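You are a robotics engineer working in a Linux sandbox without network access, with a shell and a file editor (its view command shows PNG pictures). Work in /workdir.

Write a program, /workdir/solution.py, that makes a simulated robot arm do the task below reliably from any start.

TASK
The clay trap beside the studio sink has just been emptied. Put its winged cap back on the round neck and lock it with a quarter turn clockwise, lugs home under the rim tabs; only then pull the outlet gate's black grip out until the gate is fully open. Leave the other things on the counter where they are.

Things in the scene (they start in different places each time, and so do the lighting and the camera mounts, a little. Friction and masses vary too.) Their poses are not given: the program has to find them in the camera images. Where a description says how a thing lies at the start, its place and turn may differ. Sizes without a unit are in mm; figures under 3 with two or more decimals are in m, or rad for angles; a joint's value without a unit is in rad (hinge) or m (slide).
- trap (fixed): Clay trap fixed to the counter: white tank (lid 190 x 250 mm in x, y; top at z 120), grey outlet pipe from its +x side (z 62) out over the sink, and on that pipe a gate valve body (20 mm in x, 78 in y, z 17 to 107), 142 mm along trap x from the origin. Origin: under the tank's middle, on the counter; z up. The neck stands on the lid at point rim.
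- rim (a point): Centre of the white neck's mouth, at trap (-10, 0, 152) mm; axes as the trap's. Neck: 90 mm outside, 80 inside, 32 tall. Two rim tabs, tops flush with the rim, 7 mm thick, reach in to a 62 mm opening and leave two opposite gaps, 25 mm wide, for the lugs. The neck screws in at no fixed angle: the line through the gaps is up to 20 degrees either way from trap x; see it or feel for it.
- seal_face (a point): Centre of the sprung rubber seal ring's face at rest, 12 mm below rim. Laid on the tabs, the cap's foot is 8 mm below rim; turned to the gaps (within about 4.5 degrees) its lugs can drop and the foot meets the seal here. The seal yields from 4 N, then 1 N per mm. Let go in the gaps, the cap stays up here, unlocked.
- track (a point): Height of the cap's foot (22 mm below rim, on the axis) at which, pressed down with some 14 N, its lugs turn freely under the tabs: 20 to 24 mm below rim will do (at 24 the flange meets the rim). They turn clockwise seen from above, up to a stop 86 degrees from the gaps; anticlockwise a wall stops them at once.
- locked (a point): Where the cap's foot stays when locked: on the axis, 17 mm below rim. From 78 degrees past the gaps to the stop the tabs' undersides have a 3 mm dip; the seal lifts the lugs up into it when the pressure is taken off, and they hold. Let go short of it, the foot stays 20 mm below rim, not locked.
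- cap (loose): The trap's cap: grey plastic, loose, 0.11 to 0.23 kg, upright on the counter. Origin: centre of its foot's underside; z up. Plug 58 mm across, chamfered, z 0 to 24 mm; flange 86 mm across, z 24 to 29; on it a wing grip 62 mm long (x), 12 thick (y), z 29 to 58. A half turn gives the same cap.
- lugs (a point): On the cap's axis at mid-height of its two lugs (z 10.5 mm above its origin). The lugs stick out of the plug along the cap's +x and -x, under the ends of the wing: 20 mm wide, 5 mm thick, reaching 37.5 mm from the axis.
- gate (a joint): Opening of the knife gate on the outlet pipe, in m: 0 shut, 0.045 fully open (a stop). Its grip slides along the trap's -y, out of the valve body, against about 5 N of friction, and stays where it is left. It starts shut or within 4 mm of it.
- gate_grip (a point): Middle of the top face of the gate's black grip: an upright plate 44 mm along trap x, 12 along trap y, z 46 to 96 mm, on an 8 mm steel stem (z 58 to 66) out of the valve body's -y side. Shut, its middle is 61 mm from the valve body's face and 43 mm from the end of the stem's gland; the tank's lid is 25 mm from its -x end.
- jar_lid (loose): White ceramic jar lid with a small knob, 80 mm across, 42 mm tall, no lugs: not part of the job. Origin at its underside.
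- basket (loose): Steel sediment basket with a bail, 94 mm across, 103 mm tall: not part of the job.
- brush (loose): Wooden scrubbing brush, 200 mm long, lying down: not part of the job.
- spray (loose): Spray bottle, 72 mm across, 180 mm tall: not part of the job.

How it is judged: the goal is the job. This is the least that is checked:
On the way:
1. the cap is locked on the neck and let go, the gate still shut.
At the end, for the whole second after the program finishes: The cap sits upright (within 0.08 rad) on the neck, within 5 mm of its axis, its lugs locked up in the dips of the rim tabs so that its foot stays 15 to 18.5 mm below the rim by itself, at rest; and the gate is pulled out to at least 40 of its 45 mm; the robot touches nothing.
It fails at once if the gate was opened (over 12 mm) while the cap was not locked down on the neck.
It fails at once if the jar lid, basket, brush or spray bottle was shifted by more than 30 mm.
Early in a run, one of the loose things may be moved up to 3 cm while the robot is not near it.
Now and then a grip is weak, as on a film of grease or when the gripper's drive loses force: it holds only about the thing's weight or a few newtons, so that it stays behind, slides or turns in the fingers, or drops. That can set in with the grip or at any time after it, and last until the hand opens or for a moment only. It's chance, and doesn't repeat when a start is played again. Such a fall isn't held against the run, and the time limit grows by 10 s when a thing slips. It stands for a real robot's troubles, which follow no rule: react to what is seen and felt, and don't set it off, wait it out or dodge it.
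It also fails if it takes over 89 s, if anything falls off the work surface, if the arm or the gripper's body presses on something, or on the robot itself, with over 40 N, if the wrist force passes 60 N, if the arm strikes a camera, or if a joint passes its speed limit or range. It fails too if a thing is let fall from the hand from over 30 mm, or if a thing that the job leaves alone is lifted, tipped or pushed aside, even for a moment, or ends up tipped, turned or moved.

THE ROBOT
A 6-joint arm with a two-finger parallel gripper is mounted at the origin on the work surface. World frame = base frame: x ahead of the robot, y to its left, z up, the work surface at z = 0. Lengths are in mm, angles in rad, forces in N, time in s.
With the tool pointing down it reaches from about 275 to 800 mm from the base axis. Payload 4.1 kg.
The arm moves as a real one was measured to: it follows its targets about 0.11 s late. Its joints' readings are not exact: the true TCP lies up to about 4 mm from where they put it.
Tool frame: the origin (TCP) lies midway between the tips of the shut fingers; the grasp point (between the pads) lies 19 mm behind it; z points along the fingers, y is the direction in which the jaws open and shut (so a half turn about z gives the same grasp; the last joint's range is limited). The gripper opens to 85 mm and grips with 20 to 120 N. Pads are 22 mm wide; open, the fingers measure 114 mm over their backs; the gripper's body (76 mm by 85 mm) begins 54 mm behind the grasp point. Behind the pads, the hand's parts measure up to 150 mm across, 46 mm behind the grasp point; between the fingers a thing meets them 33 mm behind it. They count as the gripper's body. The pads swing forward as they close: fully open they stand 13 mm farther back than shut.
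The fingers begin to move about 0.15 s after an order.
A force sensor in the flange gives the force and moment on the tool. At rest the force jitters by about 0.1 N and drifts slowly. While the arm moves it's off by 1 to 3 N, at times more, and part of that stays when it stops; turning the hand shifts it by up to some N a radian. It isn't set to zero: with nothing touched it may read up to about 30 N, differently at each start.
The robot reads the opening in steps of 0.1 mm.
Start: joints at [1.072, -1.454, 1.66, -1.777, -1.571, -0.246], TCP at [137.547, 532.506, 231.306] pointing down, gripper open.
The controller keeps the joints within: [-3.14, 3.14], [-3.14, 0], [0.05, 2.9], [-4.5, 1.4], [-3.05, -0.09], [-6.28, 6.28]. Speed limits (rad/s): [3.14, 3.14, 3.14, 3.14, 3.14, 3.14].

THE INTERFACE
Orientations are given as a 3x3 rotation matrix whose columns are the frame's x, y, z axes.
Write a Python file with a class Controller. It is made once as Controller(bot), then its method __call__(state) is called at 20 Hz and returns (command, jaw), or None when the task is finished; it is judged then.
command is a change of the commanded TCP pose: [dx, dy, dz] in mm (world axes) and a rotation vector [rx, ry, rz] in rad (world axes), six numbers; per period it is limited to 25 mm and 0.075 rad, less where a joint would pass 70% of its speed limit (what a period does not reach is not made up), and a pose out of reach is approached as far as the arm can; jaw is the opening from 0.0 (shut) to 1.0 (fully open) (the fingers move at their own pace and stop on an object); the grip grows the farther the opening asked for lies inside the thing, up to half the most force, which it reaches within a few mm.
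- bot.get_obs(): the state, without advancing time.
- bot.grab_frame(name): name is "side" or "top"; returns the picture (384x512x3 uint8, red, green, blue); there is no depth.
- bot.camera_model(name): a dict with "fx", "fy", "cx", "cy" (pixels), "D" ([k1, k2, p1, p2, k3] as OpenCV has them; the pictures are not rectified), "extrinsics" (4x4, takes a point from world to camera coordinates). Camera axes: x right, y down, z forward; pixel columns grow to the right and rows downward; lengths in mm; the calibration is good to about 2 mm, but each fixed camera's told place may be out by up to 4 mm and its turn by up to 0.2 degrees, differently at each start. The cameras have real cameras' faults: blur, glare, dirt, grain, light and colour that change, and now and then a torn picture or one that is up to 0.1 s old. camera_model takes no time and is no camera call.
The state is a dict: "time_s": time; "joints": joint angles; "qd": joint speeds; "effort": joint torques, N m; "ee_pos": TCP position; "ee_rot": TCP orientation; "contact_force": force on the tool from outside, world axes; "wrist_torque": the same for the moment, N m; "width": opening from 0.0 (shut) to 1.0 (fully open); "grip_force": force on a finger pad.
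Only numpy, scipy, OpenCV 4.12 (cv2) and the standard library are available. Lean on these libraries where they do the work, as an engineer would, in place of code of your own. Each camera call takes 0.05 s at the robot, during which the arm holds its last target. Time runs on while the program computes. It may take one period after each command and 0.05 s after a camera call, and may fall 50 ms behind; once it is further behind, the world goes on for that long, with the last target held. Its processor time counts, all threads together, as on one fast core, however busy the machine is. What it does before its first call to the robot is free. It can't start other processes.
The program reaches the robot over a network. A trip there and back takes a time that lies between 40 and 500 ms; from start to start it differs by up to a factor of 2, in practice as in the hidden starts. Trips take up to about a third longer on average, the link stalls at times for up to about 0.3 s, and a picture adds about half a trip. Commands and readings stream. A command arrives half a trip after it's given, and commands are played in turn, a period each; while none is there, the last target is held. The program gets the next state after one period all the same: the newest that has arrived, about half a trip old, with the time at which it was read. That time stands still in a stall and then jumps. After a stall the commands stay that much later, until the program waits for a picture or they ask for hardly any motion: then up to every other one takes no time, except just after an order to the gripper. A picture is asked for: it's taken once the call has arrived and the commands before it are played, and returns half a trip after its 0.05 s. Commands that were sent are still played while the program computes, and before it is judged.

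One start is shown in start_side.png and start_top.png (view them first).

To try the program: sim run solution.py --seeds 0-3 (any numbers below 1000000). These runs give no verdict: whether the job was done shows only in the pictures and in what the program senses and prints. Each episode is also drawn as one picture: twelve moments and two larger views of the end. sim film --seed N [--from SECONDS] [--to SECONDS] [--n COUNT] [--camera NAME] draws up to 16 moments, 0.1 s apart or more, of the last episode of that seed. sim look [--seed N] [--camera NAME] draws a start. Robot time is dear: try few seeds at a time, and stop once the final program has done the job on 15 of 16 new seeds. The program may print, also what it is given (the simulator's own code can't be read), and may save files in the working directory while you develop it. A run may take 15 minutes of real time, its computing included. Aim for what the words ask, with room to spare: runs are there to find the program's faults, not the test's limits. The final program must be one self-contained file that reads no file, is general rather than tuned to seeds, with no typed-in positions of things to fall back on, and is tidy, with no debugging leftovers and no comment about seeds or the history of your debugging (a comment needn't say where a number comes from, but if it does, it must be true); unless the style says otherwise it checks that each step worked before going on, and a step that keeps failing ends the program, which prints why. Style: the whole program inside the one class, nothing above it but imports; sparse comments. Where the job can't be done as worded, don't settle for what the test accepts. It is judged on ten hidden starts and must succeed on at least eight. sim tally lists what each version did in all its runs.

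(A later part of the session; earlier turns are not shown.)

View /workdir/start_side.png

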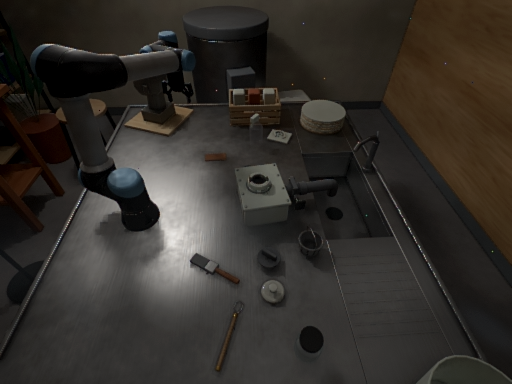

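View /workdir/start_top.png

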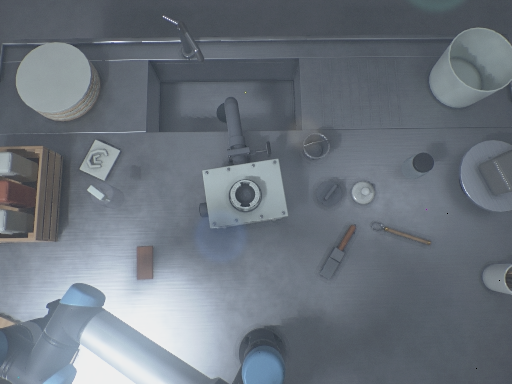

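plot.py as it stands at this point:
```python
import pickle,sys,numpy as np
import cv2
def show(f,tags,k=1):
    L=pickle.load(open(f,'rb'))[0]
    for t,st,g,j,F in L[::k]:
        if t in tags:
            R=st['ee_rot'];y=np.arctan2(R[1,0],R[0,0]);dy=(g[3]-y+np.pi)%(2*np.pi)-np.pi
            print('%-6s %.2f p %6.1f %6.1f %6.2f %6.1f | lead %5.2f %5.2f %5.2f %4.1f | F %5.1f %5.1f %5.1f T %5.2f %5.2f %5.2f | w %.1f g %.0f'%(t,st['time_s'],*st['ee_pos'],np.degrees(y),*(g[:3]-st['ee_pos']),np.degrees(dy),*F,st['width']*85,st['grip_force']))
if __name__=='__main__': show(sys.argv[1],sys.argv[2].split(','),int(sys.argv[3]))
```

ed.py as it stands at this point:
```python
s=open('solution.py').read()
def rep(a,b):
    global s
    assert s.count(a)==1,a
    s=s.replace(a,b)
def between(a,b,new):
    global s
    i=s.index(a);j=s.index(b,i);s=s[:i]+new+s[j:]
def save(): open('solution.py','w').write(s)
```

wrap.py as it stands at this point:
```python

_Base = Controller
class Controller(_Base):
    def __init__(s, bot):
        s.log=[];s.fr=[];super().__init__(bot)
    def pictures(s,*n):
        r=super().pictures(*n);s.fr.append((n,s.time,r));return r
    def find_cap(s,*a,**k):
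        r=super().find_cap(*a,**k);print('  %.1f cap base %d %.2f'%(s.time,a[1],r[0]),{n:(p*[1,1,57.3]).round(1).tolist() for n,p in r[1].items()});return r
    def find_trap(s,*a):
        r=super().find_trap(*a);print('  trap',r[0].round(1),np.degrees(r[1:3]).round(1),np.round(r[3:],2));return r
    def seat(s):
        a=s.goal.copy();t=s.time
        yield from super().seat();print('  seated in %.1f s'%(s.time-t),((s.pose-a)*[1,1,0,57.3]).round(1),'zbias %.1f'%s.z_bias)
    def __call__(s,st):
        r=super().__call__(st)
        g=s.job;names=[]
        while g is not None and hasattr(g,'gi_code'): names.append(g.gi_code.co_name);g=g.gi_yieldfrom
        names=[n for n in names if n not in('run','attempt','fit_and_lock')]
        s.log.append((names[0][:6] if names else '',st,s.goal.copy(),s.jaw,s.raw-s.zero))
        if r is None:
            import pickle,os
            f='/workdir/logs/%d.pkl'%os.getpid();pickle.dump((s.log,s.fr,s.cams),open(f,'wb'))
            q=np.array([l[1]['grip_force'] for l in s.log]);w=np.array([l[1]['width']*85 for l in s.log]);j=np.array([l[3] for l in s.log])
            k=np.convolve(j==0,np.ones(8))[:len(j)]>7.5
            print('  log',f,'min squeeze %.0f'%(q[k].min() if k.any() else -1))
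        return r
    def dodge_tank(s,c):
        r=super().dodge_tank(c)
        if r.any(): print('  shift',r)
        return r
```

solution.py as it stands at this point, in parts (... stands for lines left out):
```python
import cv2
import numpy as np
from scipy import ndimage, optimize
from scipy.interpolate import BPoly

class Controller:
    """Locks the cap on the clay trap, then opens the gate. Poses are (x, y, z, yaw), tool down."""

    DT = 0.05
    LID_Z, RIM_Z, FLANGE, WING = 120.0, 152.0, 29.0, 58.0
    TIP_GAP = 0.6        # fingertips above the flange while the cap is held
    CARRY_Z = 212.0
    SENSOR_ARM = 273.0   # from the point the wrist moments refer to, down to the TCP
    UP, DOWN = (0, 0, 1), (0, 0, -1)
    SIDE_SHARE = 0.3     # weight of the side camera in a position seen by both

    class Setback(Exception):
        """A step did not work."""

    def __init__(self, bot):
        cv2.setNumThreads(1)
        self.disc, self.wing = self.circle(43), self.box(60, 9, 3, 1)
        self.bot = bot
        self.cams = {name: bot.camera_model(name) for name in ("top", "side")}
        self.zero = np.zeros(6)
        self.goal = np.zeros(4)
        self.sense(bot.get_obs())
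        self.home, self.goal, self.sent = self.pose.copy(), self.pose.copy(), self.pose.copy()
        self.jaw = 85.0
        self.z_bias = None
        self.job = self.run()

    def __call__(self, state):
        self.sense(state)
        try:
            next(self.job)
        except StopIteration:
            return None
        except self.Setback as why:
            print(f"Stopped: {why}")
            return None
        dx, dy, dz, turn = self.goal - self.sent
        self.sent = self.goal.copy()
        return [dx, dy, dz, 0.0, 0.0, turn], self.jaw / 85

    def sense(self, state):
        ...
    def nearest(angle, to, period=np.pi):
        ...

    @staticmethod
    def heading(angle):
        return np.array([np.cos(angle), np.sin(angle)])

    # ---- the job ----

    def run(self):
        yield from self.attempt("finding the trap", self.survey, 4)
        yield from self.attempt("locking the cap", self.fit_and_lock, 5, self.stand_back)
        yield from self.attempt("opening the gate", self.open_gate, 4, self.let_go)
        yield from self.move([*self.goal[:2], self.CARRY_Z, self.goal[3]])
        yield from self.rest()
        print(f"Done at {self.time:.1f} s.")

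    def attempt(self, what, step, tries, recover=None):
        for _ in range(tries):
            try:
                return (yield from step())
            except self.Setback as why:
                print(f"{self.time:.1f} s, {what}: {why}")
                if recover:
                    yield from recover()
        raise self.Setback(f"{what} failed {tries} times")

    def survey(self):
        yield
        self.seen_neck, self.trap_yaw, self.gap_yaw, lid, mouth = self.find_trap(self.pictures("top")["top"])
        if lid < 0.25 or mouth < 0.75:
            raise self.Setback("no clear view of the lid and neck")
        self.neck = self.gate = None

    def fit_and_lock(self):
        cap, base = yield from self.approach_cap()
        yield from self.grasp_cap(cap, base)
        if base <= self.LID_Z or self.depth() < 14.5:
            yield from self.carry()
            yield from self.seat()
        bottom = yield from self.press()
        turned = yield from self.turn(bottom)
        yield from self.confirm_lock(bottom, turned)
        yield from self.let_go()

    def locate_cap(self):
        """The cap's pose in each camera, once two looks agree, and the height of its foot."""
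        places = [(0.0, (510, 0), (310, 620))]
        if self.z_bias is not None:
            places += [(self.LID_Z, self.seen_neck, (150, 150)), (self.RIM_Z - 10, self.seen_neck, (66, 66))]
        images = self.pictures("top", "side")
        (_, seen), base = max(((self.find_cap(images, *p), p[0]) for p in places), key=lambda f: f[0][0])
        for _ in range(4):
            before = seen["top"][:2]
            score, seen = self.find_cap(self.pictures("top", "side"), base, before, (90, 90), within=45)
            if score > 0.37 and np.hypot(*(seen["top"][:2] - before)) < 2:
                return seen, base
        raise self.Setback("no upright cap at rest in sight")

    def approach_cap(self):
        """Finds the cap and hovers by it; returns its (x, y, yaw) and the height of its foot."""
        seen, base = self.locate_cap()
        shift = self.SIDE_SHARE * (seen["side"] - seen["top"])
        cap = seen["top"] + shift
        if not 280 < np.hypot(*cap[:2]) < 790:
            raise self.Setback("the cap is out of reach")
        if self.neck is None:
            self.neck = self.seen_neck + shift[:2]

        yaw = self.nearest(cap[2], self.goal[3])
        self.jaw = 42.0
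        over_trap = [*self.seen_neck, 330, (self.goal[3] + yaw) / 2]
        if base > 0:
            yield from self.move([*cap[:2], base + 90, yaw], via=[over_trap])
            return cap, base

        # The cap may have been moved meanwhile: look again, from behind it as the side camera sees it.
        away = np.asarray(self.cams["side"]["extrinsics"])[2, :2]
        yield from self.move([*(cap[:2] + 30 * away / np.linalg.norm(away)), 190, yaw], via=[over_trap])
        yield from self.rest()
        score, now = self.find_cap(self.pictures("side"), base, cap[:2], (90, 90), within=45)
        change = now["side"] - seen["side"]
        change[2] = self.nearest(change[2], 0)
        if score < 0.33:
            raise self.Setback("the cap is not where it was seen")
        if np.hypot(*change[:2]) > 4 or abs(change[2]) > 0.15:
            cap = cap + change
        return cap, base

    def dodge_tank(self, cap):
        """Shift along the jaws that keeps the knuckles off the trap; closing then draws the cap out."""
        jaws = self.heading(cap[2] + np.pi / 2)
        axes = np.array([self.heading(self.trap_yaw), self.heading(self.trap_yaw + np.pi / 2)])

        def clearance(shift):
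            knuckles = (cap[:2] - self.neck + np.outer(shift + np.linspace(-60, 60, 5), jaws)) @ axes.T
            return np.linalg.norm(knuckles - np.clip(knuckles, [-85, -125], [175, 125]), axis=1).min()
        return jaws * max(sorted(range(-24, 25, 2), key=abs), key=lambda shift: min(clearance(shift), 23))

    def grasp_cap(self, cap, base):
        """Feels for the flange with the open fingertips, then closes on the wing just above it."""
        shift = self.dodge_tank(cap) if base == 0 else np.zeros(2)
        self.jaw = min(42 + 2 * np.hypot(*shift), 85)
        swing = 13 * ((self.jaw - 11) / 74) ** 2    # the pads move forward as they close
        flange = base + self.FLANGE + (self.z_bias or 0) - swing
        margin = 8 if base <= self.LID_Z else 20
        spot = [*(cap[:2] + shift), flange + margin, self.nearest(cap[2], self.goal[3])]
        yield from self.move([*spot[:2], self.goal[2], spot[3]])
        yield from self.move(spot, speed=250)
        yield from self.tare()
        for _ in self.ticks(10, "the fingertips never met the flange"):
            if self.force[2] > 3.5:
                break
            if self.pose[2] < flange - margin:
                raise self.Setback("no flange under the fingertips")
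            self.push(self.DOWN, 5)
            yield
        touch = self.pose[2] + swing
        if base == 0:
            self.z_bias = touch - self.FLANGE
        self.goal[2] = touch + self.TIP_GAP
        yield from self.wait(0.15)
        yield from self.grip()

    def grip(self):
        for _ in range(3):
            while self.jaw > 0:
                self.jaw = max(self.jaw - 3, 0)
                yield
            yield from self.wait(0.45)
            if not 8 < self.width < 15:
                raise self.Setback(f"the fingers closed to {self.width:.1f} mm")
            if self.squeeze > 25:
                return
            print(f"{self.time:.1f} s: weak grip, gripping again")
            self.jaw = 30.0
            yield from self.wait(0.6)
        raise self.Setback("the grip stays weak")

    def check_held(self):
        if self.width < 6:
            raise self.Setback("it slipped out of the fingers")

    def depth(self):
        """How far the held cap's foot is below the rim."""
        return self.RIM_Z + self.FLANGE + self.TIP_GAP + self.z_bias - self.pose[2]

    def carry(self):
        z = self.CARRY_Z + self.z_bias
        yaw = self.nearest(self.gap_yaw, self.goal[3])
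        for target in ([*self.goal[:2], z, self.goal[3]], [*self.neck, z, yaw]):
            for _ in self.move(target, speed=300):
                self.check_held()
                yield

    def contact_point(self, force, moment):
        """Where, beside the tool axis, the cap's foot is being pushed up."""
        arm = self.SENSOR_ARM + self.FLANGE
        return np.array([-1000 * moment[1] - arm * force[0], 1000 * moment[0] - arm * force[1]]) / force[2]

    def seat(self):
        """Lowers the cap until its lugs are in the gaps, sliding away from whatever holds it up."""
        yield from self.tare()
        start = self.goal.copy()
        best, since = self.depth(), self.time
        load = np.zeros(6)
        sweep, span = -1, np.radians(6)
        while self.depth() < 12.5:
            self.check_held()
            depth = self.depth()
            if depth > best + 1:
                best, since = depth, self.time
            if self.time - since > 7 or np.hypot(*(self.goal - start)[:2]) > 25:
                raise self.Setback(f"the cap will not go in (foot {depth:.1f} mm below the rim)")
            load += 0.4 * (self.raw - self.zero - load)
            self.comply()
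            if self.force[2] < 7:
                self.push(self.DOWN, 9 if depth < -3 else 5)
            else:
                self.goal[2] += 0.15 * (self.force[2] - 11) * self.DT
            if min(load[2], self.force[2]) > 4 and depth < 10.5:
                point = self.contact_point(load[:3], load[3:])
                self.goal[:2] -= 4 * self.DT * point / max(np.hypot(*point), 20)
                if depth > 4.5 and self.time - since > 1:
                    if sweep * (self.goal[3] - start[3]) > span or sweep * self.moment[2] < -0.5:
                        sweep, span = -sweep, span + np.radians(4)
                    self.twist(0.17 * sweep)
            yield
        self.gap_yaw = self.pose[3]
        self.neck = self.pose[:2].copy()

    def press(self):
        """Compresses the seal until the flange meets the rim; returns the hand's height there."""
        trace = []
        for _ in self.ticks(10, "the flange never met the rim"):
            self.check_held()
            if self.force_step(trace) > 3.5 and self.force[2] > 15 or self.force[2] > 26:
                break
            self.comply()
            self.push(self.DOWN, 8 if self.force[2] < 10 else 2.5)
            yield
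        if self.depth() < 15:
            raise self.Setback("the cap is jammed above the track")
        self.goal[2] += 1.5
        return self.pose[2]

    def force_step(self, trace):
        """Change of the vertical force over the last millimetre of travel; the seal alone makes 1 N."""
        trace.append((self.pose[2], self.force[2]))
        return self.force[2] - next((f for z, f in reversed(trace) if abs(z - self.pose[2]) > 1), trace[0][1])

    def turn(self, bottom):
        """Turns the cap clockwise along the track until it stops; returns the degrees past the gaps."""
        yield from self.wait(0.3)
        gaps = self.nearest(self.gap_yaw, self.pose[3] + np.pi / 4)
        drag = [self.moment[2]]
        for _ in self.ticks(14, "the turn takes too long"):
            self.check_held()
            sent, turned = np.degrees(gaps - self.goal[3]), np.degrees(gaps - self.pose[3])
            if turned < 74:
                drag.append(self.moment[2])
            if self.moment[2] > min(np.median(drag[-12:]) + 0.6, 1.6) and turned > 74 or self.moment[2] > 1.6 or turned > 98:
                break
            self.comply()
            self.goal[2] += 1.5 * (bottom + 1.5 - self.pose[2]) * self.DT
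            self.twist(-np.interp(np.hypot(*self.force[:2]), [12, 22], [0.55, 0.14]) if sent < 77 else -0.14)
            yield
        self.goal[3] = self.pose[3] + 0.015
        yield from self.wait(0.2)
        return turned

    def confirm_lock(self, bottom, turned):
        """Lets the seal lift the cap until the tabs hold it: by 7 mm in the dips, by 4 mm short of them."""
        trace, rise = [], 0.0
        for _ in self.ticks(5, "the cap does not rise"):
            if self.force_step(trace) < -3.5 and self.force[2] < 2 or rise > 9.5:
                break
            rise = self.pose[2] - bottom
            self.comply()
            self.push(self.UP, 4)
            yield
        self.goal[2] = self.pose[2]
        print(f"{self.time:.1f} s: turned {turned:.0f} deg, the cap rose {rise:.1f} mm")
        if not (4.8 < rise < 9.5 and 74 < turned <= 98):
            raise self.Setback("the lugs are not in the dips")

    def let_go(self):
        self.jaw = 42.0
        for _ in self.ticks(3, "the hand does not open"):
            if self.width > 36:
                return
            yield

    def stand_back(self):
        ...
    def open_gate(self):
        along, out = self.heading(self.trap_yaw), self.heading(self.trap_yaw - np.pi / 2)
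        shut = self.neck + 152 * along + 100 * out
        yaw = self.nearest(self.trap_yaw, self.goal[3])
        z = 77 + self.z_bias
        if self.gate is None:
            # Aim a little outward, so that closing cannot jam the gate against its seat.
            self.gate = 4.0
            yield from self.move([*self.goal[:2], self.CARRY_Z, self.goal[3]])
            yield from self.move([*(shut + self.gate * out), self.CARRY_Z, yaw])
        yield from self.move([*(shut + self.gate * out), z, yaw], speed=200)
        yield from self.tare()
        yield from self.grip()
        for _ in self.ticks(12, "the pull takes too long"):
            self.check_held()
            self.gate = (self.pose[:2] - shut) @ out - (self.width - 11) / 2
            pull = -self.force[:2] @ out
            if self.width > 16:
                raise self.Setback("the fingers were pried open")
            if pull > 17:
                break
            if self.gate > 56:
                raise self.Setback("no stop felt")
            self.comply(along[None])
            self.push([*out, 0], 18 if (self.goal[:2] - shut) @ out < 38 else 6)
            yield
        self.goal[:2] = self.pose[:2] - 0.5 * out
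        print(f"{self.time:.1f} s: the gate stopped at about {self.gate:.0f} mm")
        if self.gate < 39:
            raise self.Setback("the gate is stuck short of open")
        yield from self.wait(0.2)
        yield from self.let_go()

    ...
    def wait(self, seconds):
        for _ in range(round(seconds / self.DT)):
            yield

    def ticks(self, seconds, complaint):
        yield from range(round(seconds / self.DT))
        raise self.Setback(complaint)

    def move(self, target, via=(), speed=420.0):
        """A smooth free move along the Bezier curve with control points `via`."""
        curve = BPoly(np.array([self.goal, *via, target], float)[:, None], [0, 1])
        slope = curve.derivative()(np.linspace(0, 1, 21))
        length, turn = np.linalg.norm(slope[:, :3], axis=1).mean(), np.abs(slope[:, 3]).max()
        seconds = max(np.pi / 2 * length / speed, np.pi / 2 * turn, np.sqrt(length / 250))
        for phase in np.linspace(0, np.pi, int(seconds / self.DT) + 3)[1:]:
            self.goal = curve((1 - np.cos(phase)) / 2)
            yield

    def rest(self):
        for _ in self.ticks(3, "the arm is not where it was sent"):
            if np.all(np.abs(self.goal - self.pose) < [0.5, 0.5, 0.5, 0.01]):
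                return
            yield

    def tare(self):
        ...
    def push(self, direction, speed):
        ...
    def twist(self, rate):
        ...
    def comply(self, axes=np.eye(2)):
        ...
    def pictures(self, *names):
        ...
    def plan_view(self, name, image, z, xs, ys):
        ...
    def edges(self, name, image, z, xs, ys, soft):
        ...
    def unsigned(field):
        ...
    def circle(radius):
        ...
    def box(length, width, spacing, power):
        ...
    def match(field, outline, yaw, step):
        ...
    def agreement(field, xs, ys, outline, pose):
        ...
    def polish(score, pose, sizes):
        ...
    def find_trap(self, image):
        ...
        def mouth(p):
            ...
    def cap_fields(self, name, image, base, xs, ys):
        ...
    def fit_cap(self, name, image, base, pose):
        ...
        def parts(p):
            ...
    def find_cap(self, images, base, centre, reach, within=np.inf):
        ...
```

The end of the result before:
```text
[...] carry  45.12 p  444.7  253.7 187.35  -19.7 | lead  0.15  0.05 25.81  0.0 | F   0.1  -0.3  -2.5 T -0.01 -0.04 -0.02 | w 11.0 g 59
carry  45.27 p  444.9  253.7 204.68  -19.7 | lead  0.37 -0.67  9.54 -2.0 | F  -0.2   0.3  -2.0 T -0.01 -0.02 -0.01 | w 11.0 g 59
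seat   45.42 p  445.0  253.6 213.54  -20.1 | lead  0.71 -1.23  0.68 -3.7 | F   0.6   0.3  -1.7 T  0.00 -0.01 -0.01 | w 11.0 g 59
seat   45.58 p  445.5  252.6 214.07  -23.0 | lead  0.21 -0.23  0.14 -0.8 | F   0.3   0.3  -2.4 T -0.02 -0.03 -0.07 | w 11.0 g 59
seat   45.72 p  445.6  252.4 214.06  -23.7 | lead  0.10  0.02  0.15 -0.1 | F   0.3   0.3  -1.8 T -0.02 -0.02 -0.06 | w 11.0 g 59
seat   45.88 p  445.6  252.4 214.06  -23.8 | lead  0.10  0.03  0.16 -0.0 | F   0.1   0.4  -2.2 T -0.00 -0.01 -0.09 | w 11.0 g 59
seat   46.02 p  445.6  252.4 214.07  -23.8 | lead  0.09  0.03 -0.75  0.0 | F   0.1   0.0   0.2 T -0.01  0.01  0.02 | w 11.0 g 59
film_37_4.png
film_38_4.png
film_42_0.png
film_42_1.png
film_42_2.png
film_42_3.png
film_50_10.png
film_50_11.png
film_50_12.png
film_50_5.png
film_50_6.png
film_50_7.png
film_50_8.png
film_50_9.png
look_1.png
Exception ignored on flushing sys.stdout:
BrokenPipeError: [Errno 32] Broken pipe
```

```bash
cd /workdir; sim film --seed 5 --from 7 --to 22 --n 16 --camera side; python3 - <<'E'
import pickle,glob,numpy as np
for f in sorted(glob.glob('logs/*.pkl')):
    L=pickle.load(open(f,'rb'))[0]
    g=[l[1]['ee_pos'][2] for l in L if l[0]=='carry'];p=[l[1]['ee_pos'][2] for l in L if l[0]=='turn']
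    w=[(l[0],round(l[1]['time_s'],2),round(l[1]['grip_force'])) for i,l in enumerate(L) if l[0] in('carry','seat','press','turn','confir') and l[1]['grip_force']<45]
    if p: print(f,'%.1f'%(152+g[0]-p[0]),w)
E
python3 plot.py logs/20959.pkl grasp_ 2 | sed -n '30,50p'
```

```text
picture: /workdir/pics/part_0_5.png
logs/15988.pkl 23.9 []
logs/15991.pkl 24.3 []
logs/15993.pkl 24.1 []
logs/15998.pkl 24.1 []
logs/20959.pkl 24.4 []
logs/20960.pkl 23.7 []
logs/20961.pkl 23.8 []
logs/20962.pkl 24.0 []
logs/25221.pkl 24.2 []
logs/25225.pkl 19.1 [('seat', 19.51, 29), ('seat', 19.56, 13)]
logs/28005.pkl 24.0 []
grasp_ 10.81 p  476.4  -74.5  30.92    1.8 | lead  0.01  0.00 -1.20  0.0 | F   0.3   0.1  -0.2 T  0.01 -0.01  0.00 | w 42.0 g 0
grasp_ 10.92 p  476.4  -74.5  30.37    1.8 | lead  0.00  0.00 -1.16  0.0 | F  -0.0   0.0   0.1 T -0.01 -0.00 -0.00 | w 42.0 g 0
grasp_ 11.02 p  476.4  -74.5  29.88    1.8 | lead  0.00  0.00 -1.16  0.0 | F  -0.3  -0.1  -0.1 T  0.01 -0.01  0.01 | w 42.0 g 0
grasp_ 11.12 p  476.4  -74.5  29.37    1.8 | lead  0.00  0.00 -1.16  0.0 | F   0.4  -0.2   0.2 T -0.01 -0.02 -0.00 | w 42.0 g 0
grasp_ 11.21 p  476.6  -74.6  29.06    1.8 | lead -0.13  0.13 -1.34  0.0 | F   0.2  -0.9   3.1 T -0.30  0.03 -0.00 | w 42.0 g 2
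grasp_ 11.30 p  476.8  -74.7  28.86    1.8 | lead -0.36  0.20  2.95  0.0 | F  -1.3   0.7  10.5 T  0.13  0.39 -0.02 | w 42.0 g 5
grasp_ 11.41 p  476.9  -74.7  28.93    1.8 | lead -0.52  0.21  2.88 -0.0 | F  -1.0   0.6   7.6 T  0.11  0.43 -0.01 | w 42.0 g 4
grasp_ 11.51 p  476.5  -74.5  31.04    1.8 | lead -0.07  0.03  0.77 -0.0 | F  -0.1   0.0  -0.4 T -0.03 -0.03  0.01 | w 42.0 g 0
grasp_ 11.62 p  476.5  -74.5  31.76    1.8 | lead -0.04  0.02  0.05 -0.0 | F   0.3   0.1  -0.4 T -0.02 -0.01 -0.00 | w 42.0 g 0
grasp_ 11.72 p  476.4  -74.5  31.82    1.8 | lead -0.01  0.01 -0.00  0.0 | F  -0.0  -0.1  -0.5 T -0.01 -0.03 -0.02 | w 37.7 g 0
grasp_ 11.81 p  476.4  -74.5  31.81    1.8 | lead  0.00  0.01  0.00  0.0 | F  -0.0  -0.2  -1.0 T -0.02 -0.01  0.01 | w 32.5 g 0
grasp_ 11.92 p  476.4  -74.4  31.81    1.8 | lead -0.01 -0.04  0.00 -0.0 | F   0.4   1.0  -0.5 T  0.23 -0.08 -0.01 | w 25.7 g 0
grasp_ 12.01 p  476.4  -74.4  31.81    1.8 | lead -0.00 -0.03  0.00 -0.0 | F   0.3   1.9  -0.3 T  0.36 -0.05 -0.02 | w 20.6 g 1
grasp_ 12.11 p  476.4  -74.4  31.82    1.8 | lead -0.01 -0.02 -0.00 -0.0 | F   0.5   0.9   0.9 T  0.15 -0.06 -0.08 | w 14.6 g 6
grasp_ 12.21 p  476.5  -74.6  31.95    1.8 | lead -0.08  0.09 -0.14  0.0 | F  -1.0  -0.0   2.5 T -0.10  0.39 -0.02 | w 10.8 g 59
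grasp_ 12.31 p  476.5  -74.6  31.96    1.8 | lead -0.07  0.09 -0.15  0.0 | F  -0.5   0.0   2.4 T -0.08  0.32 -0.03 | w 10.8 g 59
grasp_ 12.42 p  476.5  -74.6  31.96    1.8 | lead -0.07  0.09 -0.15  0.0 | F  -0.7   0.2   2.4 T -0.09  0.32 -0.02 | w 10.8 g 59
grasp_ 12.51 p  476.5  -74.5  31.96    1.8 | lead -0.07  0.09 -0.14  0.0 | F  -1.2   0.1   2.5 T -0.10  0.33 -0.03 | w 10.8 g 59
grasp_ 37.19 p  444.5  253.9 237.83  -22.4 | lead  0.35 -0.22 -5.83  2.7 | F  -0.2   0.5   2.3 T  0.05  0.04  0.02 | w 42.0 g 0
grasp_ 37.19 p  444.5  253.9 237.83  -22.4 | lead  0.35 -0.22 -9.75  2.7 | F  -0.2   0.5   2.3 T  0.05  0.04  0.02 | w 42.0 g 0
grasp_ 37.52 p  444.8  253.7 232.79  -20.1 | lead  0.01  0.01 -14.98  0.4 | F  -0.2   0.6   2.5 T  0.05  0.05  0.05 | w 42.0 g 0
```

View /workdir/pics/part_0_5.png

```bash
cd /workdir; sim film --seed 5 --from 0 --to 9 --n 16 --camera side; python3 plot.py logs/20959.pkl approa,grasp_ 3 | head -40
```

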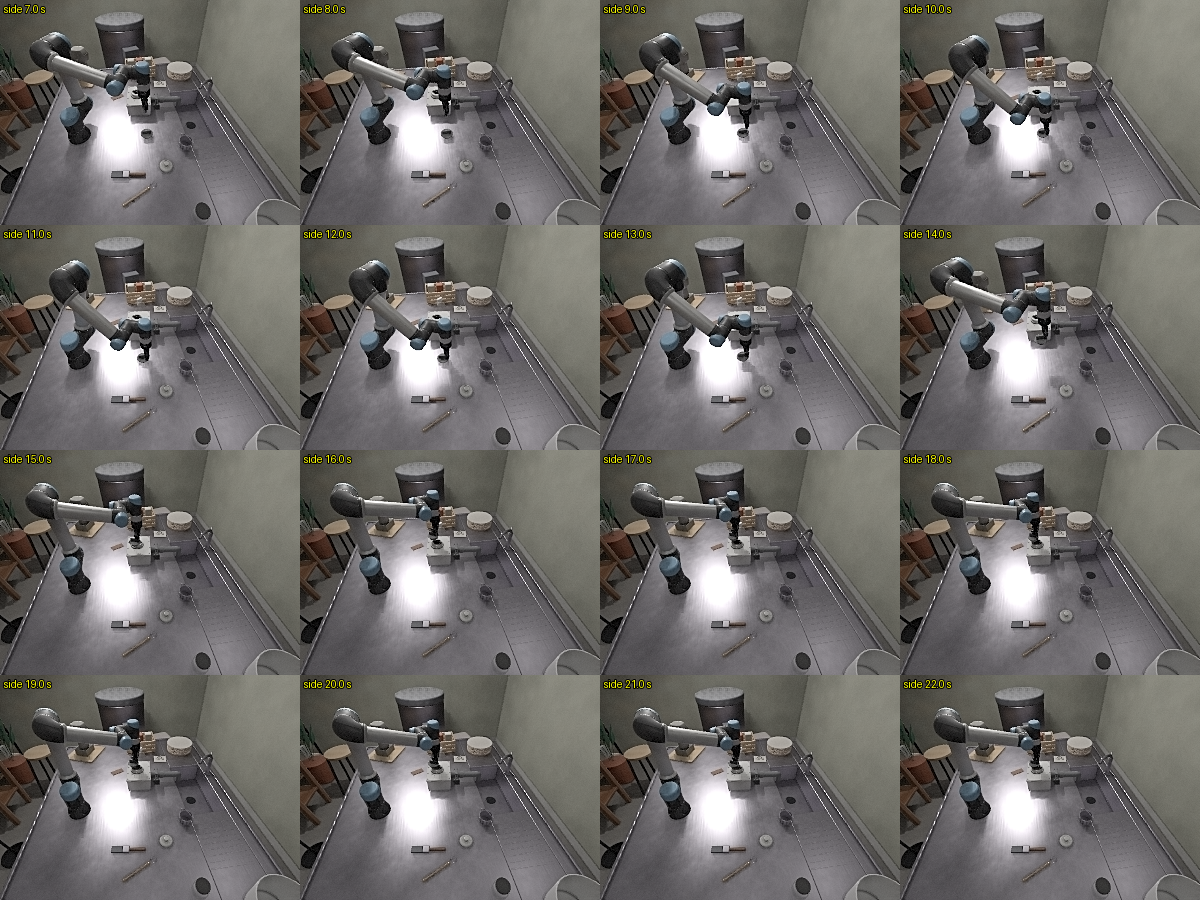

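```text
picture: /workdir/pics/part_1_5.png
approa 4.56 p  137.5  532.5 231.31   75.5 | lead  4.66 -4.25  1.49 -0.6 | F   3.3 -16.7  -3.4 T -0.96 -0.34  0.70 | w 85.0 g 0
approa 4.71 p  139.3  530.8 231.84   75.3 | lead 16.54 -15.23  5.21 -2.0 | F   2.9 -16.0  -3.5 T -0.91 -0.28  0.70 | w 82.6 g 0
approa 4.86 p  148.7  522.2 234.72   74.2 | lead 28.89 -27.32  8.74 -3.6 | F   2.1 -15.2  -3.1 T -0.92 -0.27  0.69 | w 62.4 g 0
approa 5.01 p  166.6  505.5 240.18   72.0 | lead 39.25 -38.79 10.96 -5.1 | F   2.6 -15.7  -4.1 T -0.89 -0.29  0.68 | w 42.3 g 0
approa 5.16 p  190.6  482.2 247.03   68.9 | lead 48.17 -50.35 11.92 -6.6 | F   4.8 -15.9  -2.6 T -0.91 -0.28  0.70 | w 42.0 g 0
approa 5.31 p  220.9  451.4 254.75   64.9 | lead 53.51 -60.06 10.98 -7.8 | F   4.6 -16.7  -3.9 T -0.94 -0.36  0.70 | w 42.0 g 0
approa 5.46 p  255.2  414.0 262.19   60.0 | lead 55.28 -67.71  8.22 -8.7 | F   4.1 -14.8  -4.8 T -0.96 -0.38  0.69 | w 42.0 g 0
approa 5.61 p  291.2  371.5 268.08   54.5 | lead 54.03 -73.36  4.04 -9.4 | F   5.0 -15.8  -4.5 T -0.97 -0.39  0.67 | w 42.0 g 0
approa 5.76 p  326.9  324.9 271.44   48.5 | lead 50.17 -76.82 -1.11 -9.8 | F   4.4 -15.7  -3.1 T -1.02 -0.45  0.66 | w 42.0 g 0
approa 5.90 p  358.7  278.6 271.65   42.5 | lead 46.13 -80.76 -6.71 -10.3 | F   4.4 -16.9  -1.9 T -1.02 -0.46  0.61 | w 42.0 g 0
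approa 6.05 p  388.8  228.5 268.41   36.1 | lead 38.88 -79.53 -12.13 -10.1 | F   6.3 -17.6  -3.0 T -1.08 -0.51  0.56 | w 42.0 g 0
approa 6.21 p  415.9  175.9 261.22   29.4 | lead 29.80 -73.12 -16.13 -9.2 | F   5.9 -17.2  -3.2 T -1.09 -0.50  0.53 | w 42.0 g 0
approa 6.36 p  436.5  128.1 251.33   23.4 | lead 22.51 -67.20 -18.94 -8.4 | F   7.0 -17.1  -3.8 T -1.13 -0.52  0.46 | w 42.0 g 0
approa 6.51 p  452.3   83.7 239.40   17.8 | lead 16.00 -59.14 -19.91 -7.4 | F   7.8 -18.2  -4.0 T -1.16 -0.52  0.39 | w 42.0 g 0
approa 6.66 p  463.7   44.2 226.52   12.8 | lead 10.63 -49.20 -18.84 -6.1 | F   8.6 -17.1  -2.2 T -1.20 -0.51  0.36 | w 42.0 g 0
approa 6.81 p  471.4   10.9 214.02    8.7 | lead  6.53 -37.67 -15.80 -4.7 | F   6.3 -17.4  -3.1 T -1.21 -0.50  0.31 | w 42.0 g 0
approa 6.96 p  476.2  -15.3 203.25    5.4 | lead  3.54 -24.92 -11.14 -3.1 | F   7.2 -17.8  -4.0 T -1.21 -0.51  0.25 | w 42.0 g 0
approa 7.11 p  478.8  -33.3 195.20    3.2 | lead  1.47 -11.39 -5.20 -1.4 | F   6.3 -18.1  -3.6 T -1.25 -0.51  0.21 | w 42.0 g 0
approa 7.26 p  480.0  -42.7 190.88    2.0 | lead  0.30 -2.00 -0.88 -0.2 | F   7.0 -18.7  -3.4 T -1.28 -0.49  0.22 | w 42.0 g 0
grasp_ 7.91 p  480.3  -44.7 189.99    1.8 | lead -0.56 -4.35  0.01  0.0 | F   6.8 -17.8  -3.3 T -1.20 -0.50  0.22 | w 42.0 g 0
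grasp_ 8.07 p  480.1  -45.9 190.01    1.8 | lead -2.49 -19.36 -0.01 -0.0 | F   7.3 -17.1  -3.1 T -1.11 -0.49  0.20 | w 42.0 g 0
grasp_ 8.22 p  478.8  -56.4 190.01    1.8 | lead -2.35 -18.05 -0.01 -0.0 | F   7.0 -17.6  -4.1 T -1.18 -0.51  0.20 | w 42.0 g 0
grasp_ 8.36 p  477.0  -70.0 189.99    1.7 | lead -0.61 -4.51 -7.68  0.0 | F   7.4 -18.2  -3.2 T -1.31 -0.49  0.21 | w 42.0 g 0
grasp_ 8.51 p  476.5  -74.3 187.87    1.7 | lead -0.11 -0.17 -27.10  0.0 | F   6.8 -17.7  -2.5 T -1.22 -0.49  0.18 | w 42.0 g 0
grasp_ 8.67 p  476.7  -74.6 173.27    1.8 | lead -0.24  0.10 -43.63  0.0 | F   8.0 -17.7  -2.5 T -1.21 -0.48  0.22 | w 42.0 g 0
grasp_ 8.82 p  476.7  -74.6 147.04    1.8 | lead -0.29  0.13 -51.96 -0.0 | F   7.0 -17.7  -2.0 T -1.20 -0.46  0.20 | w 42.0 g 0
grasp_ 8.97 p  476.7  -74.6 113.93    1.8 | lead -0.28  0.13 -49.98 -0.0 | F   7.1 -17.8  -2.5 T -1.22 -0.50  0.21 | w 42.0 g 0
grasp_ 9.12 p  476.6  -74.5  80.51    1.8 | lead -0.16  0.08 -38.10  0.0 | F   6.4 -17.2  -2.1 T -1.18 -0.49  0.21 | w 42.0 g 0
grasp_ 9.27 p  476.4  -74.5  53.40    1.8 | lead  0.04 -0.00 -18.68  0.0 | F   6.9 -17.8  -3.1 T -1.22 -0.48  0.21 | w 42.0 g 0
grasp_ 9.42 p  476.2  -74.4  37.96    1.8 | lead  0.20 -0.07 -3.24  0.0 | F   7.0 -17.4  -3.7 T -1.22 -0.48  0.21 | w 42.0 g 0
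grasp_ 9.57 p  476.3  -74.4  34.80    1.8 | lead  0.10 -0.03 -0.08  0.0 | F   6.9 -17.9  -2.9 T -1.22 -0.49  0.21 | w 42.0 g 0
grasp_ 9.71 p  476.4  -74.5  34.71    1.8 | lead  0.01 -0.00  0.01  0.0 | F   7.0 -17.8  -2.9 T -1.21 -0.49  0.21 | w 42.0 g 0
grasp_ 9.86 p  476.4  -74.5  34.71    1.8 | lead  0.01  0.00 -0.24  0.0 | F   0.2  -0.1  -0.1 T  0.00 -0.01 -0.00 | w 42.0 g 0
grasp_ 10.02 p  476.4  -74.5  34.69    1.8 | lead -0.01  0.00 -0.97 -0.0 | F   0.0  -0.0   0.0 T -0.01 -0.01  0.00 | w 42.0 g 0
grasp_ 10.16 p  476.4  -74.5  34.16    1.8 | lead -0.00  0.01 -1.19  0.0 | F   0.1  -0.2  -0.2 T -0.02 -0.01 -0.01 | w 42.0 g 0
grasp_ 10.30 p  476.4  -74.5  33.46    1.8 | lead  0.00  0.01 -1.24  0.0 | F   0.1  -0.2  -0.6 T -0.01 -0.02 -0.01 | w 42.0 g 0
grasp_ 10.46 p  476.4  -74.5  32.67    1.8 | lead  0.00  0.00 -1.20  0.0 | F  -0.0  -0.0  -0.3 T -0.00 -0.00  0.00 | w 42.0 g 0
grasp_ 10.61 p  476.4  -74.5  31.92    1.8 | lead -0.00  0.00 -1.20 -0.0 | F  -0.0   0.1  -0.6 T -0.01 -0.01 -0.00 | w 42.0 g 0
grasp_ 10.76 p  476.4  -74.5  31.17    1.8 | lead  0.00  0.01 -1.20  0.0 | F   0.4  -0.1   0.1 T -0.01 -0.01 -0.00 | w 42.0 g 0
grasp_ 10.92 p  476.4  -74.5  30.37    1.8 | lead  0.00  0.00 -1.16  0.0 | F  -0.0   0.0   0.1 T -0.01 -0.00 -0.00 | w 42.0 g 0
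```

```bash
cd /workdir; python3 - <<'E'
from ed import *
rep("    CARRY_Z = 212.0\n","    CARRY_Z = 206.0\n")
rep("        self.z_bias = None\n","        self.z_bias = None   # height reading minus true height, from touching the cap on the counter\n        self.neck = self.seated = self.cap = self.gate = None\n")
rep('''        dx, dy, dz, turn = self.goal - self.sent
        self.sent = self.goal.copy()
        return [dx, dy, dz, 0.0, 0.0, turn], self.jaw / 85''','''        step = self.goal - self.sent
        step /= max(np.linalg.norm(step[:3]) / 24, abs(step[3]) / 0.074, 1)
        self.sent += step
        return [*step[:3], 0.0, 0.0, step[3]], self.jaw / 85''')
between("    def run(self)","    def dodge_tank",'''    def run(self):
        yield from self.attempt("finding the trap", self.survey, 4)
        yield from self.attempt("fitting the cap", self.fit_and_lock, 5, self.stand_back)
        yield from self.move_to_gate()
        yield from self.attempt("opening the gate", self.open_gate, 4, self.let_go)
        yield from self.rise(self.CARRY_Z)
        yield from self.rest()
        print(f"Done at {self.time:.1f} s.")

    def attempt(self, what, step, tries, recover=None):
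        for left in reversed(range(tries)):
            try:
                return (yield from step())
            except self.Setback as why:
                print(f"{self.time:.1f} s, {what}: {why}")
            if recover and left:
                yield from recover()
        raise self.Setback(f"{what} failed {tries} times")

    def survey(self):
        yield
        self.seen_neck, self.trap_yaw, self.gap_yaw, lid, mouth = self.find_trap(self.pictures("top")["top"])
        if lid < 0.25 or mouth < 0.75:
            raise self.Setback("no clear view of the lid and neck")

    def fit_and_lock(self):
        cap, base = (self.cap, 0.0) if self.cap is not None else self.locate_cap()
        self.cap = None
        self.jaw = 42.0
        if base == 0:
            cap = yield from self.sight_cap(cap)
        else:
            yield from self.travel([*cap[:2], base + 85, self.nearest(cap[2], self.goal[3])])
        yield from self.grasp_cap(cap, base)
        if base <= self.LID_Z or self.depth() < 10.5:
            self.cap = cap if base == 0 else None
            yield from self.carry(self.CARRY_Z if base <= self.LID_Z else self.RIM_Z + self.FLANGE + 6)
            yield from self.seat()
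        self.regripped = False
        yield from self.attempt("locking the cap", self.lock, 4, self.regrip)
        yield from self.let_go()

    def locate_cap(self):
        """The cap's (x, y, yaw) from both cameras and the height of its foot: counter, lid or neck."""
        places = [(0.0, (510, 0), (310, 620))]
        if self.z_bias is not None:
            places += [(self.LID_Z, self.seen_neck, (150, 150)), (self.RIM_Z - 10, self.seen_neck, (66, 66))]
        images = self.pictures("top", "side")
        (score, seen), base = max(((self.find_cap(images, *p), p[0]) for p in places), key=lambda f: f[0][0])
        if score < 0.35:
            raise self.Setback("no upright cap in sight")
        shift = self.SIDE_SHARE * (seen["side"] - seen["top"])
        cap = seen["top"] + shift
        if not 280 < np.hypot(*cap[:2]) < 790:
            raise self.Setback("the cap is out of reach")
        if self.neck is None:
            self.neck = self.seen_neck + shift[:2]
        self.side_error = np.r_[(seen["side"] - cap)[:2], 0]
        return cap, base

    def sight_cap(self, cap):
        """The cap may be moved until the hand is close, so look again with the fingers just above it."""
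        ext = np.asarray(self.cams["side"]["extrinsics"])
        ray = np.r_[cap[:2], self.FLANGE] + ext[:3, :3].T @ ext[:3, 3]
        slope = np.hypot(*ray[:2]) / -ray[2]
        # With the jaws across the line of sight, and a little behind, the hand does not hide the cap.
        facing = np.arctan2(ray[1], ray[0])
        behind = max(95 - 125 * slope, 0) * self.heading(facing)
        yaw = self.nearest(facing, self.goal[3])
        yield from self.travel([*(cap[:2] + behind), 170, yaw])
        for _ in range(4):
            yield from self.move([*(cap[:2] + behind), 82, yaw], speed=300)
            yield from self.rest()
            score, seen = self.find_cap(self.pictures("side"), 0, (cap + self.side_error)[:2], (90, 90), within=42)
            if score < 0.3:
                break
            before, cap = cap, seen["side"] - self.side_error
            if np.hypot(*(cap - before)[:2]) < 5:
                return cap
        raise self.Setback("the cap is not where it was seen")

''')
between("    def grasp_cap(","    def contact_point",'''    def grasp_cap(self, cap, base):
        """Feels for the flange with the open fingertips, then closes on the wing just above it."""
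        shift = self.dodge_tank(cap) if base == 0 else np.zeros(2)
        self.jaw = min(42 + 2 * np.hypot(*shift), 85)
        flange = base + self.FLANGE + (self.z_bias or 0) - self.swing()
        margin, speed = (8, 5) if base <= self.LID_Z else (17, 8)
        spot = [*(cap[:2] + shift), flange + margin, self.nearest(cap[2], self.goal[3])]
        yield from self.move([*spot[:2], self.goal[2], spot[3]])
        yield from self.move(spot, speed=250)
        yield from self.tare()
        for _ in self.ticks(8, "the fingertips never met the flange"):
            if self.force[2] > 3.5:
                break
            if self.pose[2] < flange - margin:
                raise self.Setback("no flange under the fingertips")
            self.push(self.DOWN, speed)
            yield
        touch = self.pose[2] + self.swing()
        if base == 0:
            self.z_bias = touch - self.FLANGE
        self.goal[2] = touch + self.TIP_GAP
        yield from self.wait(0.15)
        yield from self.grip()

    def swing(self):
        """How far the fingertips will move forward in closing on the wing."""
        return 13 * ((self.jaw - 11) / 74) ** 2

    def grip(self):
        for _ in range(3):
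            for _ in self.wait(self.jaw / 60 + 0.45):
                self.jaw = max(self.jaw - 3, 0)
                self.comply()
                yield
            if not 8 < self.width < 15:
                raise self.Setback(f"the fingers closed to {self.width:.1f} mm")
            if self.squeeze > self.FIRM:
                return
            print(f"{self.time:.1f} s: weak grip, gripping again")
            yield from self.let_go(30.0)
        raise self.Setback("the grip stays weak")

    def check_held(self, firmly=False):
        if self.width < 6:
            raise self.Setback("it slipped out of the fingers")
        if firmly and (self.squeeze < self.FIRM or self.width > 16):
            raise self.Setback("the grip gave way")

    def depth(self):
        """How far the held cap's foot is below the rim."""
        return self.RIM_Z + self.FLANGE + self.TIP_GAP + self.z_bias - self.pose[2]

    def carry(self, height):
        z = height + self.z_bias
        for _ in self.move([*self.goal[:2], z, self.goal[3]], speed=300):
            self.check_held()
            yield
        self.cap = None
        for _ in self.move([*self.neck, z, self.nearest(self.gap_yaw, self.goal[3])], speed=350):
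            self.check_held()
            yield

''')
rep("    UP, DOWN =","    FIRM = 25.0          # least pad force of a sound grip\n    UP, DOWN =")
between("    def seat(self)","    def force_step",'''    def seat(self):
        """Lowers the cap until its lugs are in the gaps, sliding away from whatever holds it up."""
        yield from self.tare()
        start = self.goal.copy()
        best = unloaded = depth = self.depth()
        since = self.time
        load = np.zeros(6)
        sweep, span = -1, np.radians(6)
        # A long way under load is the seal yielding, however far the cap has slid in the fingers.
        while depth < 12.5 and depth - unloaded < 7:
            self.check_held()
            if self.squeeze < self.FIRM and self.force[2] > 4:
                yield from self.grip()
            depth = self.depth()
            if self.force[2] < 3.5:
                unloaded = depth
            if depth > best + 1:
                best, since = depth, self.time
            if self.time - since > 7 or np.hypot(*(self.goal - start)[:2]) > 20:
                raise self.Setback(f"the cap will not go in (foot {depth:.1f} mm below the rim)")
            load += 0.4 * (self.raw - self.zero - load)
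            self.comply()
            if self.force[2] < 7 or self.force[2] < 12 and self.time - since < 0.5:
                self.push(self.DOWN, 9 if depth < -3 and self.force[2] < 3.5 else 5)
            else:
                self.goal[2] += 0.15 * (self.force[2] - 12) * self.DT
            if min(load[2], self.force[2]) > 4 and depth < 10.5:
                point = self.contact_point(load[:3], load[3:])
                self.goal[:2] -= 4 * self.DT * point / max(np.hypot(*point), 20)
                if depth > 4.5 and self.time - since > 1:
                    if sweep * (self.goal[3] - start[3]) > span or sweep * self.moment[2] < -0.5:
                        sweep, span = -sweep, span + np.radians(4)
                    self.twist(0.17 * sweep)
            yield
        self.gap_yaw, self.seated = self.pose[3], self.pose[:2]

    def lock(self):
        bottom = yield from self.press()
        if self.depth() < 22.3 and not self.regripped:
            raise self.Setback("the cap has shifted in the fingers")
        turned = yield from self.turn(bottom)
        yield from self.confirm_lock(bottom, turned)

    def regrip(self):
        """Levels the cap against the rim with the open fingertips and takes a fresh grip."""
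        yield from self.let_go(32.0)
        self.goal[3] = max(self.goal[3], self.gaps() - np.radians(84))
        self.goal[2] += 2
        yield from self.wait(0.4)
        bottom = yield from self.press()
        if self.depth() < 20:
            raise self.Setback("the cap is not down in the neck")
        self.goal[2] = bottom + self.swing() + 1.5
        yield from self.grip()
        self.regripped = True

    def gaps(self):
        """The hand's yaw with the lugs in the gaps."""
        return self.nearest(self.gap_yaw, self.pose[3] + np.pi / 4)

    def press(self):
        """Compresses the seal until the flange meets the rim; returns the hand's height there."""
        trace = []
        for _ in self.ticks(10, "the flange never met the rim"):
            self.check_held()
            if self.force_step(trace) > 3.5 and self.force[2] > 17 or self.force[2] > 26:
                break
            if self.depth() > 32:
                raise self.Setback("there is no cap under the hand")
            self.comply()
            self.push(self.DOWN, 8 if self.force[2] < 10 else 2.5)
            yield
        self.goal[2] += 1.5
        return self.pose[2]

''')
between("        gaps = self.nearest(self.gap_yaw, self.pose[3] + np.pi / 4)\n        drag","            self.comply()\n            self.goal[2] += 1.5 *",'''        gaps = self.gaps()
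        drag = [self.moment[2]]
        for _ in self.ticks(14, "the turn takes too long"):
            self.check_held(firmly=True)
            sent, turned = np.degrees(gaps - self.goal[3]), np.degrees(gaps - self.pose[3])
            if turned < 74:
                drag.append(self.moment[2])
            if self.moment[2] - np.median(drag[-12:]) > (0.9 if turned < 74 else 0.6) or turned > 98:
                break
''')
between("    def let_go(self)","        yield from self.tare()\n        yield from self.grip()\n        for _ in self.ticks(12",'''    def let_go(self, opening=42.0):
        self.jaw = opening
        for _ in self.ticks(3, "the hand does not open"):
            if self.width > opening - 4:
                return
            yield

    def stand_back(self):
        """Lets go and clears the cameras' view, unless the cap should still be where it was picked."""
        yield from self.let_go()
        if self.cap is None and np.abs(self.goal - self.home)[:3].max() > 5:
            yield from self.rise(self.CARRY_Z + 20)
            yield from self.travel([*self.home[:3], self.goal[3]])
            yield from self.rest()

    def move_to_gate(self):
        self.along, self.out = self.heading(self.trap_yaw), self.heading(self.trap_yaw - np.pi / 2)
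        self.shut = self.neck + 152 * self.along + 100 * self.out
        if self.seated is not None:
            self.shut += (self.seated - self.neck) @ self.out * self.out
        # Aim a little outward, so that closing the fingers cannot jam the gate against its seat.
        self.gate = 4.0
        yield from self.rise(self.CARRY_Z)
        yaw = self.nearest(self.trap_yaw, self.goal[3])
        yield from self.move([*(self.shut + self.gate * self.out), self.CARRY_Z, yaw])

    def open_gate(self):
        along, out, shut = self.along, self.out, self.shut
        yield from self.move([*(shut + self.gate * out), 77 + self.z_bias, self.goal[3]], speed=250)
''')
between("            self.check_held()\n            self.gate = ","            if self.gate > 56",'''            self.gate = (self.pose[:2] - shut) @ out - max(self.width - 11, 0) / 2
            self.check_held(firmly=True)
            if -self.force[:2] @ out > 17:
                break
''')
between("        slope = curve.derivative()","        for phase in",'''        phase = np.linspace(0, np.pi, 21)
        rate = curve.derivative()((1 - np.cos(phase)) / 2) * (np.pi / 2 * np.sin(phase))[:, None]
        linear, angular = np.linalg.norm(rate[:, :3], axis=1).max(), np.abs(rate[:, 3]).max()
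        # The last joint has to make up for the swing of the base as well.
        seconds = max(linear / speed, angular / 1.4, (angular + linear / 350) / 2, np.sqrt(linear / 400))
''')
rep("speed=420.0","speed=460.0")
between("    def rest(self)","    def tare",'''    def rise(self, z):
        if self.goal[2] < z:
            yield from self.move([*self.goal[:2], z, self.goal[3]])

    def travel(self, target):
        """A long move arches over the trap."""
        far = np.hypot(*(self.goal[:2] - target[:2])) > 100
        arch = [*self.seen_neck, 330, (self.goal[3] + target[3]) / 2]
        yield from self.move(target, via=[arch] if far else [])

    def rest(self):
        """Waits for the arm to arrive; motion that the robot's limits cut off is sent once more."""
        for tick in self.ticks(4, "the arm is not where it was sent"):
            if np.all(np.abs(self.goal - self.pose) < [0.5, 0.5, 0.5, 0.01]):
                return
            if tick == 35:
                self.sent = self.pose.copy()
            yield

''')
save()
E
sed -i "s/names=\[n for n in names if n not in('run','attempt','fit_and_lock')\]/names=[n for n in names if n not in('run','attempt','fit_and_lock','lock')]/" wrap.py
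cat solution.py wrap.py > dev.py; sim run dev.py --seeds 5,13-15 | grep -v drawn
```

```text
seed 5: ran (42.77 s, 1.02 s of it while the program computed)
  peaks (forces smoothed over 0.04 s; joint_speed as a share of its limit): {'wrist_N': 22.3, 'joint_speed': 0.42}
  printed:
      trap [445.3 252.3] [ -5.8 -23.8] [0.53 0.97]
      0.0 cap base 0 0.52 {'top': [476.2, -74.5, 0.1], 'side': [477.3, -74.3, 3.6]}
      6.1 cap base 0 0.42 {'side': [476.7, -75.4, 4.6]}
      seated in 6.7 s [-0.1 -0.  -0.   0. ] zbias 2.5
    30.5 s: turned 88 deg, the cap rose 6.9 mm
    39.7 s: the gate stopped at about 46 mm
    Done at 41.4 s.
      log /workdir/logs/2832.pkl min squeeze 59
seed 13: ran (46.13 s, 0.95 s of it while the program computed)
  peaks (forces smoothed over 0.04 s; joint_speed as a share of its limit): {'wrist_N': 22.2, 'joint_speed': 0.38}
  printed:
      trap [528.3 187.8] [ -6.  -26.1] [0.48 0.97]
      0.0 cap base 0 0.55 {'top': [551.0, -309.3, 101.2], 'side': [545.6, -307.6, 94.9]}
      6.7 cap base 0 0.55 {'side': [538.6, -339.3, 95.7]}
      8.0 cap base 0 0.63 {'side': [539.3, -339.2, 97.7]}
      seated in 7.1 s [ 0.5 -1.  -0.  -0. ] zbias 2.7
    33.3 s: turned 89 deg, the cap rose 7.1 mm
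    43.0 s: the gate stopped at about 49 mm
    Done at 44.7 s.
      log /workdir/logs/2831.pkl min squeeze 59
seed 14: ran (47.18 s, 1.92 s of it while the program computed)
  peaks (forces smoothed over 0.04 s; joint_speed as a share of its limit): {'wrist_N': 22.73, 'joint_speed': 0.46}
  printed:
      trap [465.3 123.6] [10.5 19. ] [0.63 0.97]
      0.0 cap base 0 0.62 {'top': [490.9, -463.0, 23.5], 'side': [491.8, -468.9, 24.3]}
      7.6 cap base 0 0.59 {'side': [511.9, -474.1, 24.5]}
      8.6 cap base 0 0.62 {'side': [511.8, -474.1, 24.3]}
    13.7 s: weak grip, gripping again
      seated in 6.6 s [ 1.6 -0.5 -0.  -0. ] zbias 3.0
    34.7 s: turned 88 deg, the cap rose 6.5 mm
    44.0 s: the gate stopped at about 47 mm
    Done at 45.8 s.
      log /workdir/logs/2830.pkl min squeeze 10
seed 15: ran (43.27 s, 0.93 s of it while the program computed)
  peaks (forces smoothed over 0.04 s; joint_speed as a share of its limit): {'wrist_N': 21.77, 'joint_speed': 0.41}
  printed:
      trap [554.7 273.5] [-13.2 -19.4] [0.6  0.97]
      0.0 cap base 0 0.62 {'top': [527.2, -291.0, 9.7], 'side': [526.6, -295.6, 10.8]}
      6.2 cap base 0 0.61 {'side': [527.6, -295.6, 9.4]}
      seated in 6.3 s [ 0.1  0.1 -0.   0. ] zbias 2.8
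    31.3 s: turned 87 deg, the cap rose 6.8 mm
    40.2 s: the gate stopped at about 44 mm
    Done at 41.9 s.
      log /workdir/logs/2833.pkl min squeeze 59
4 run
```

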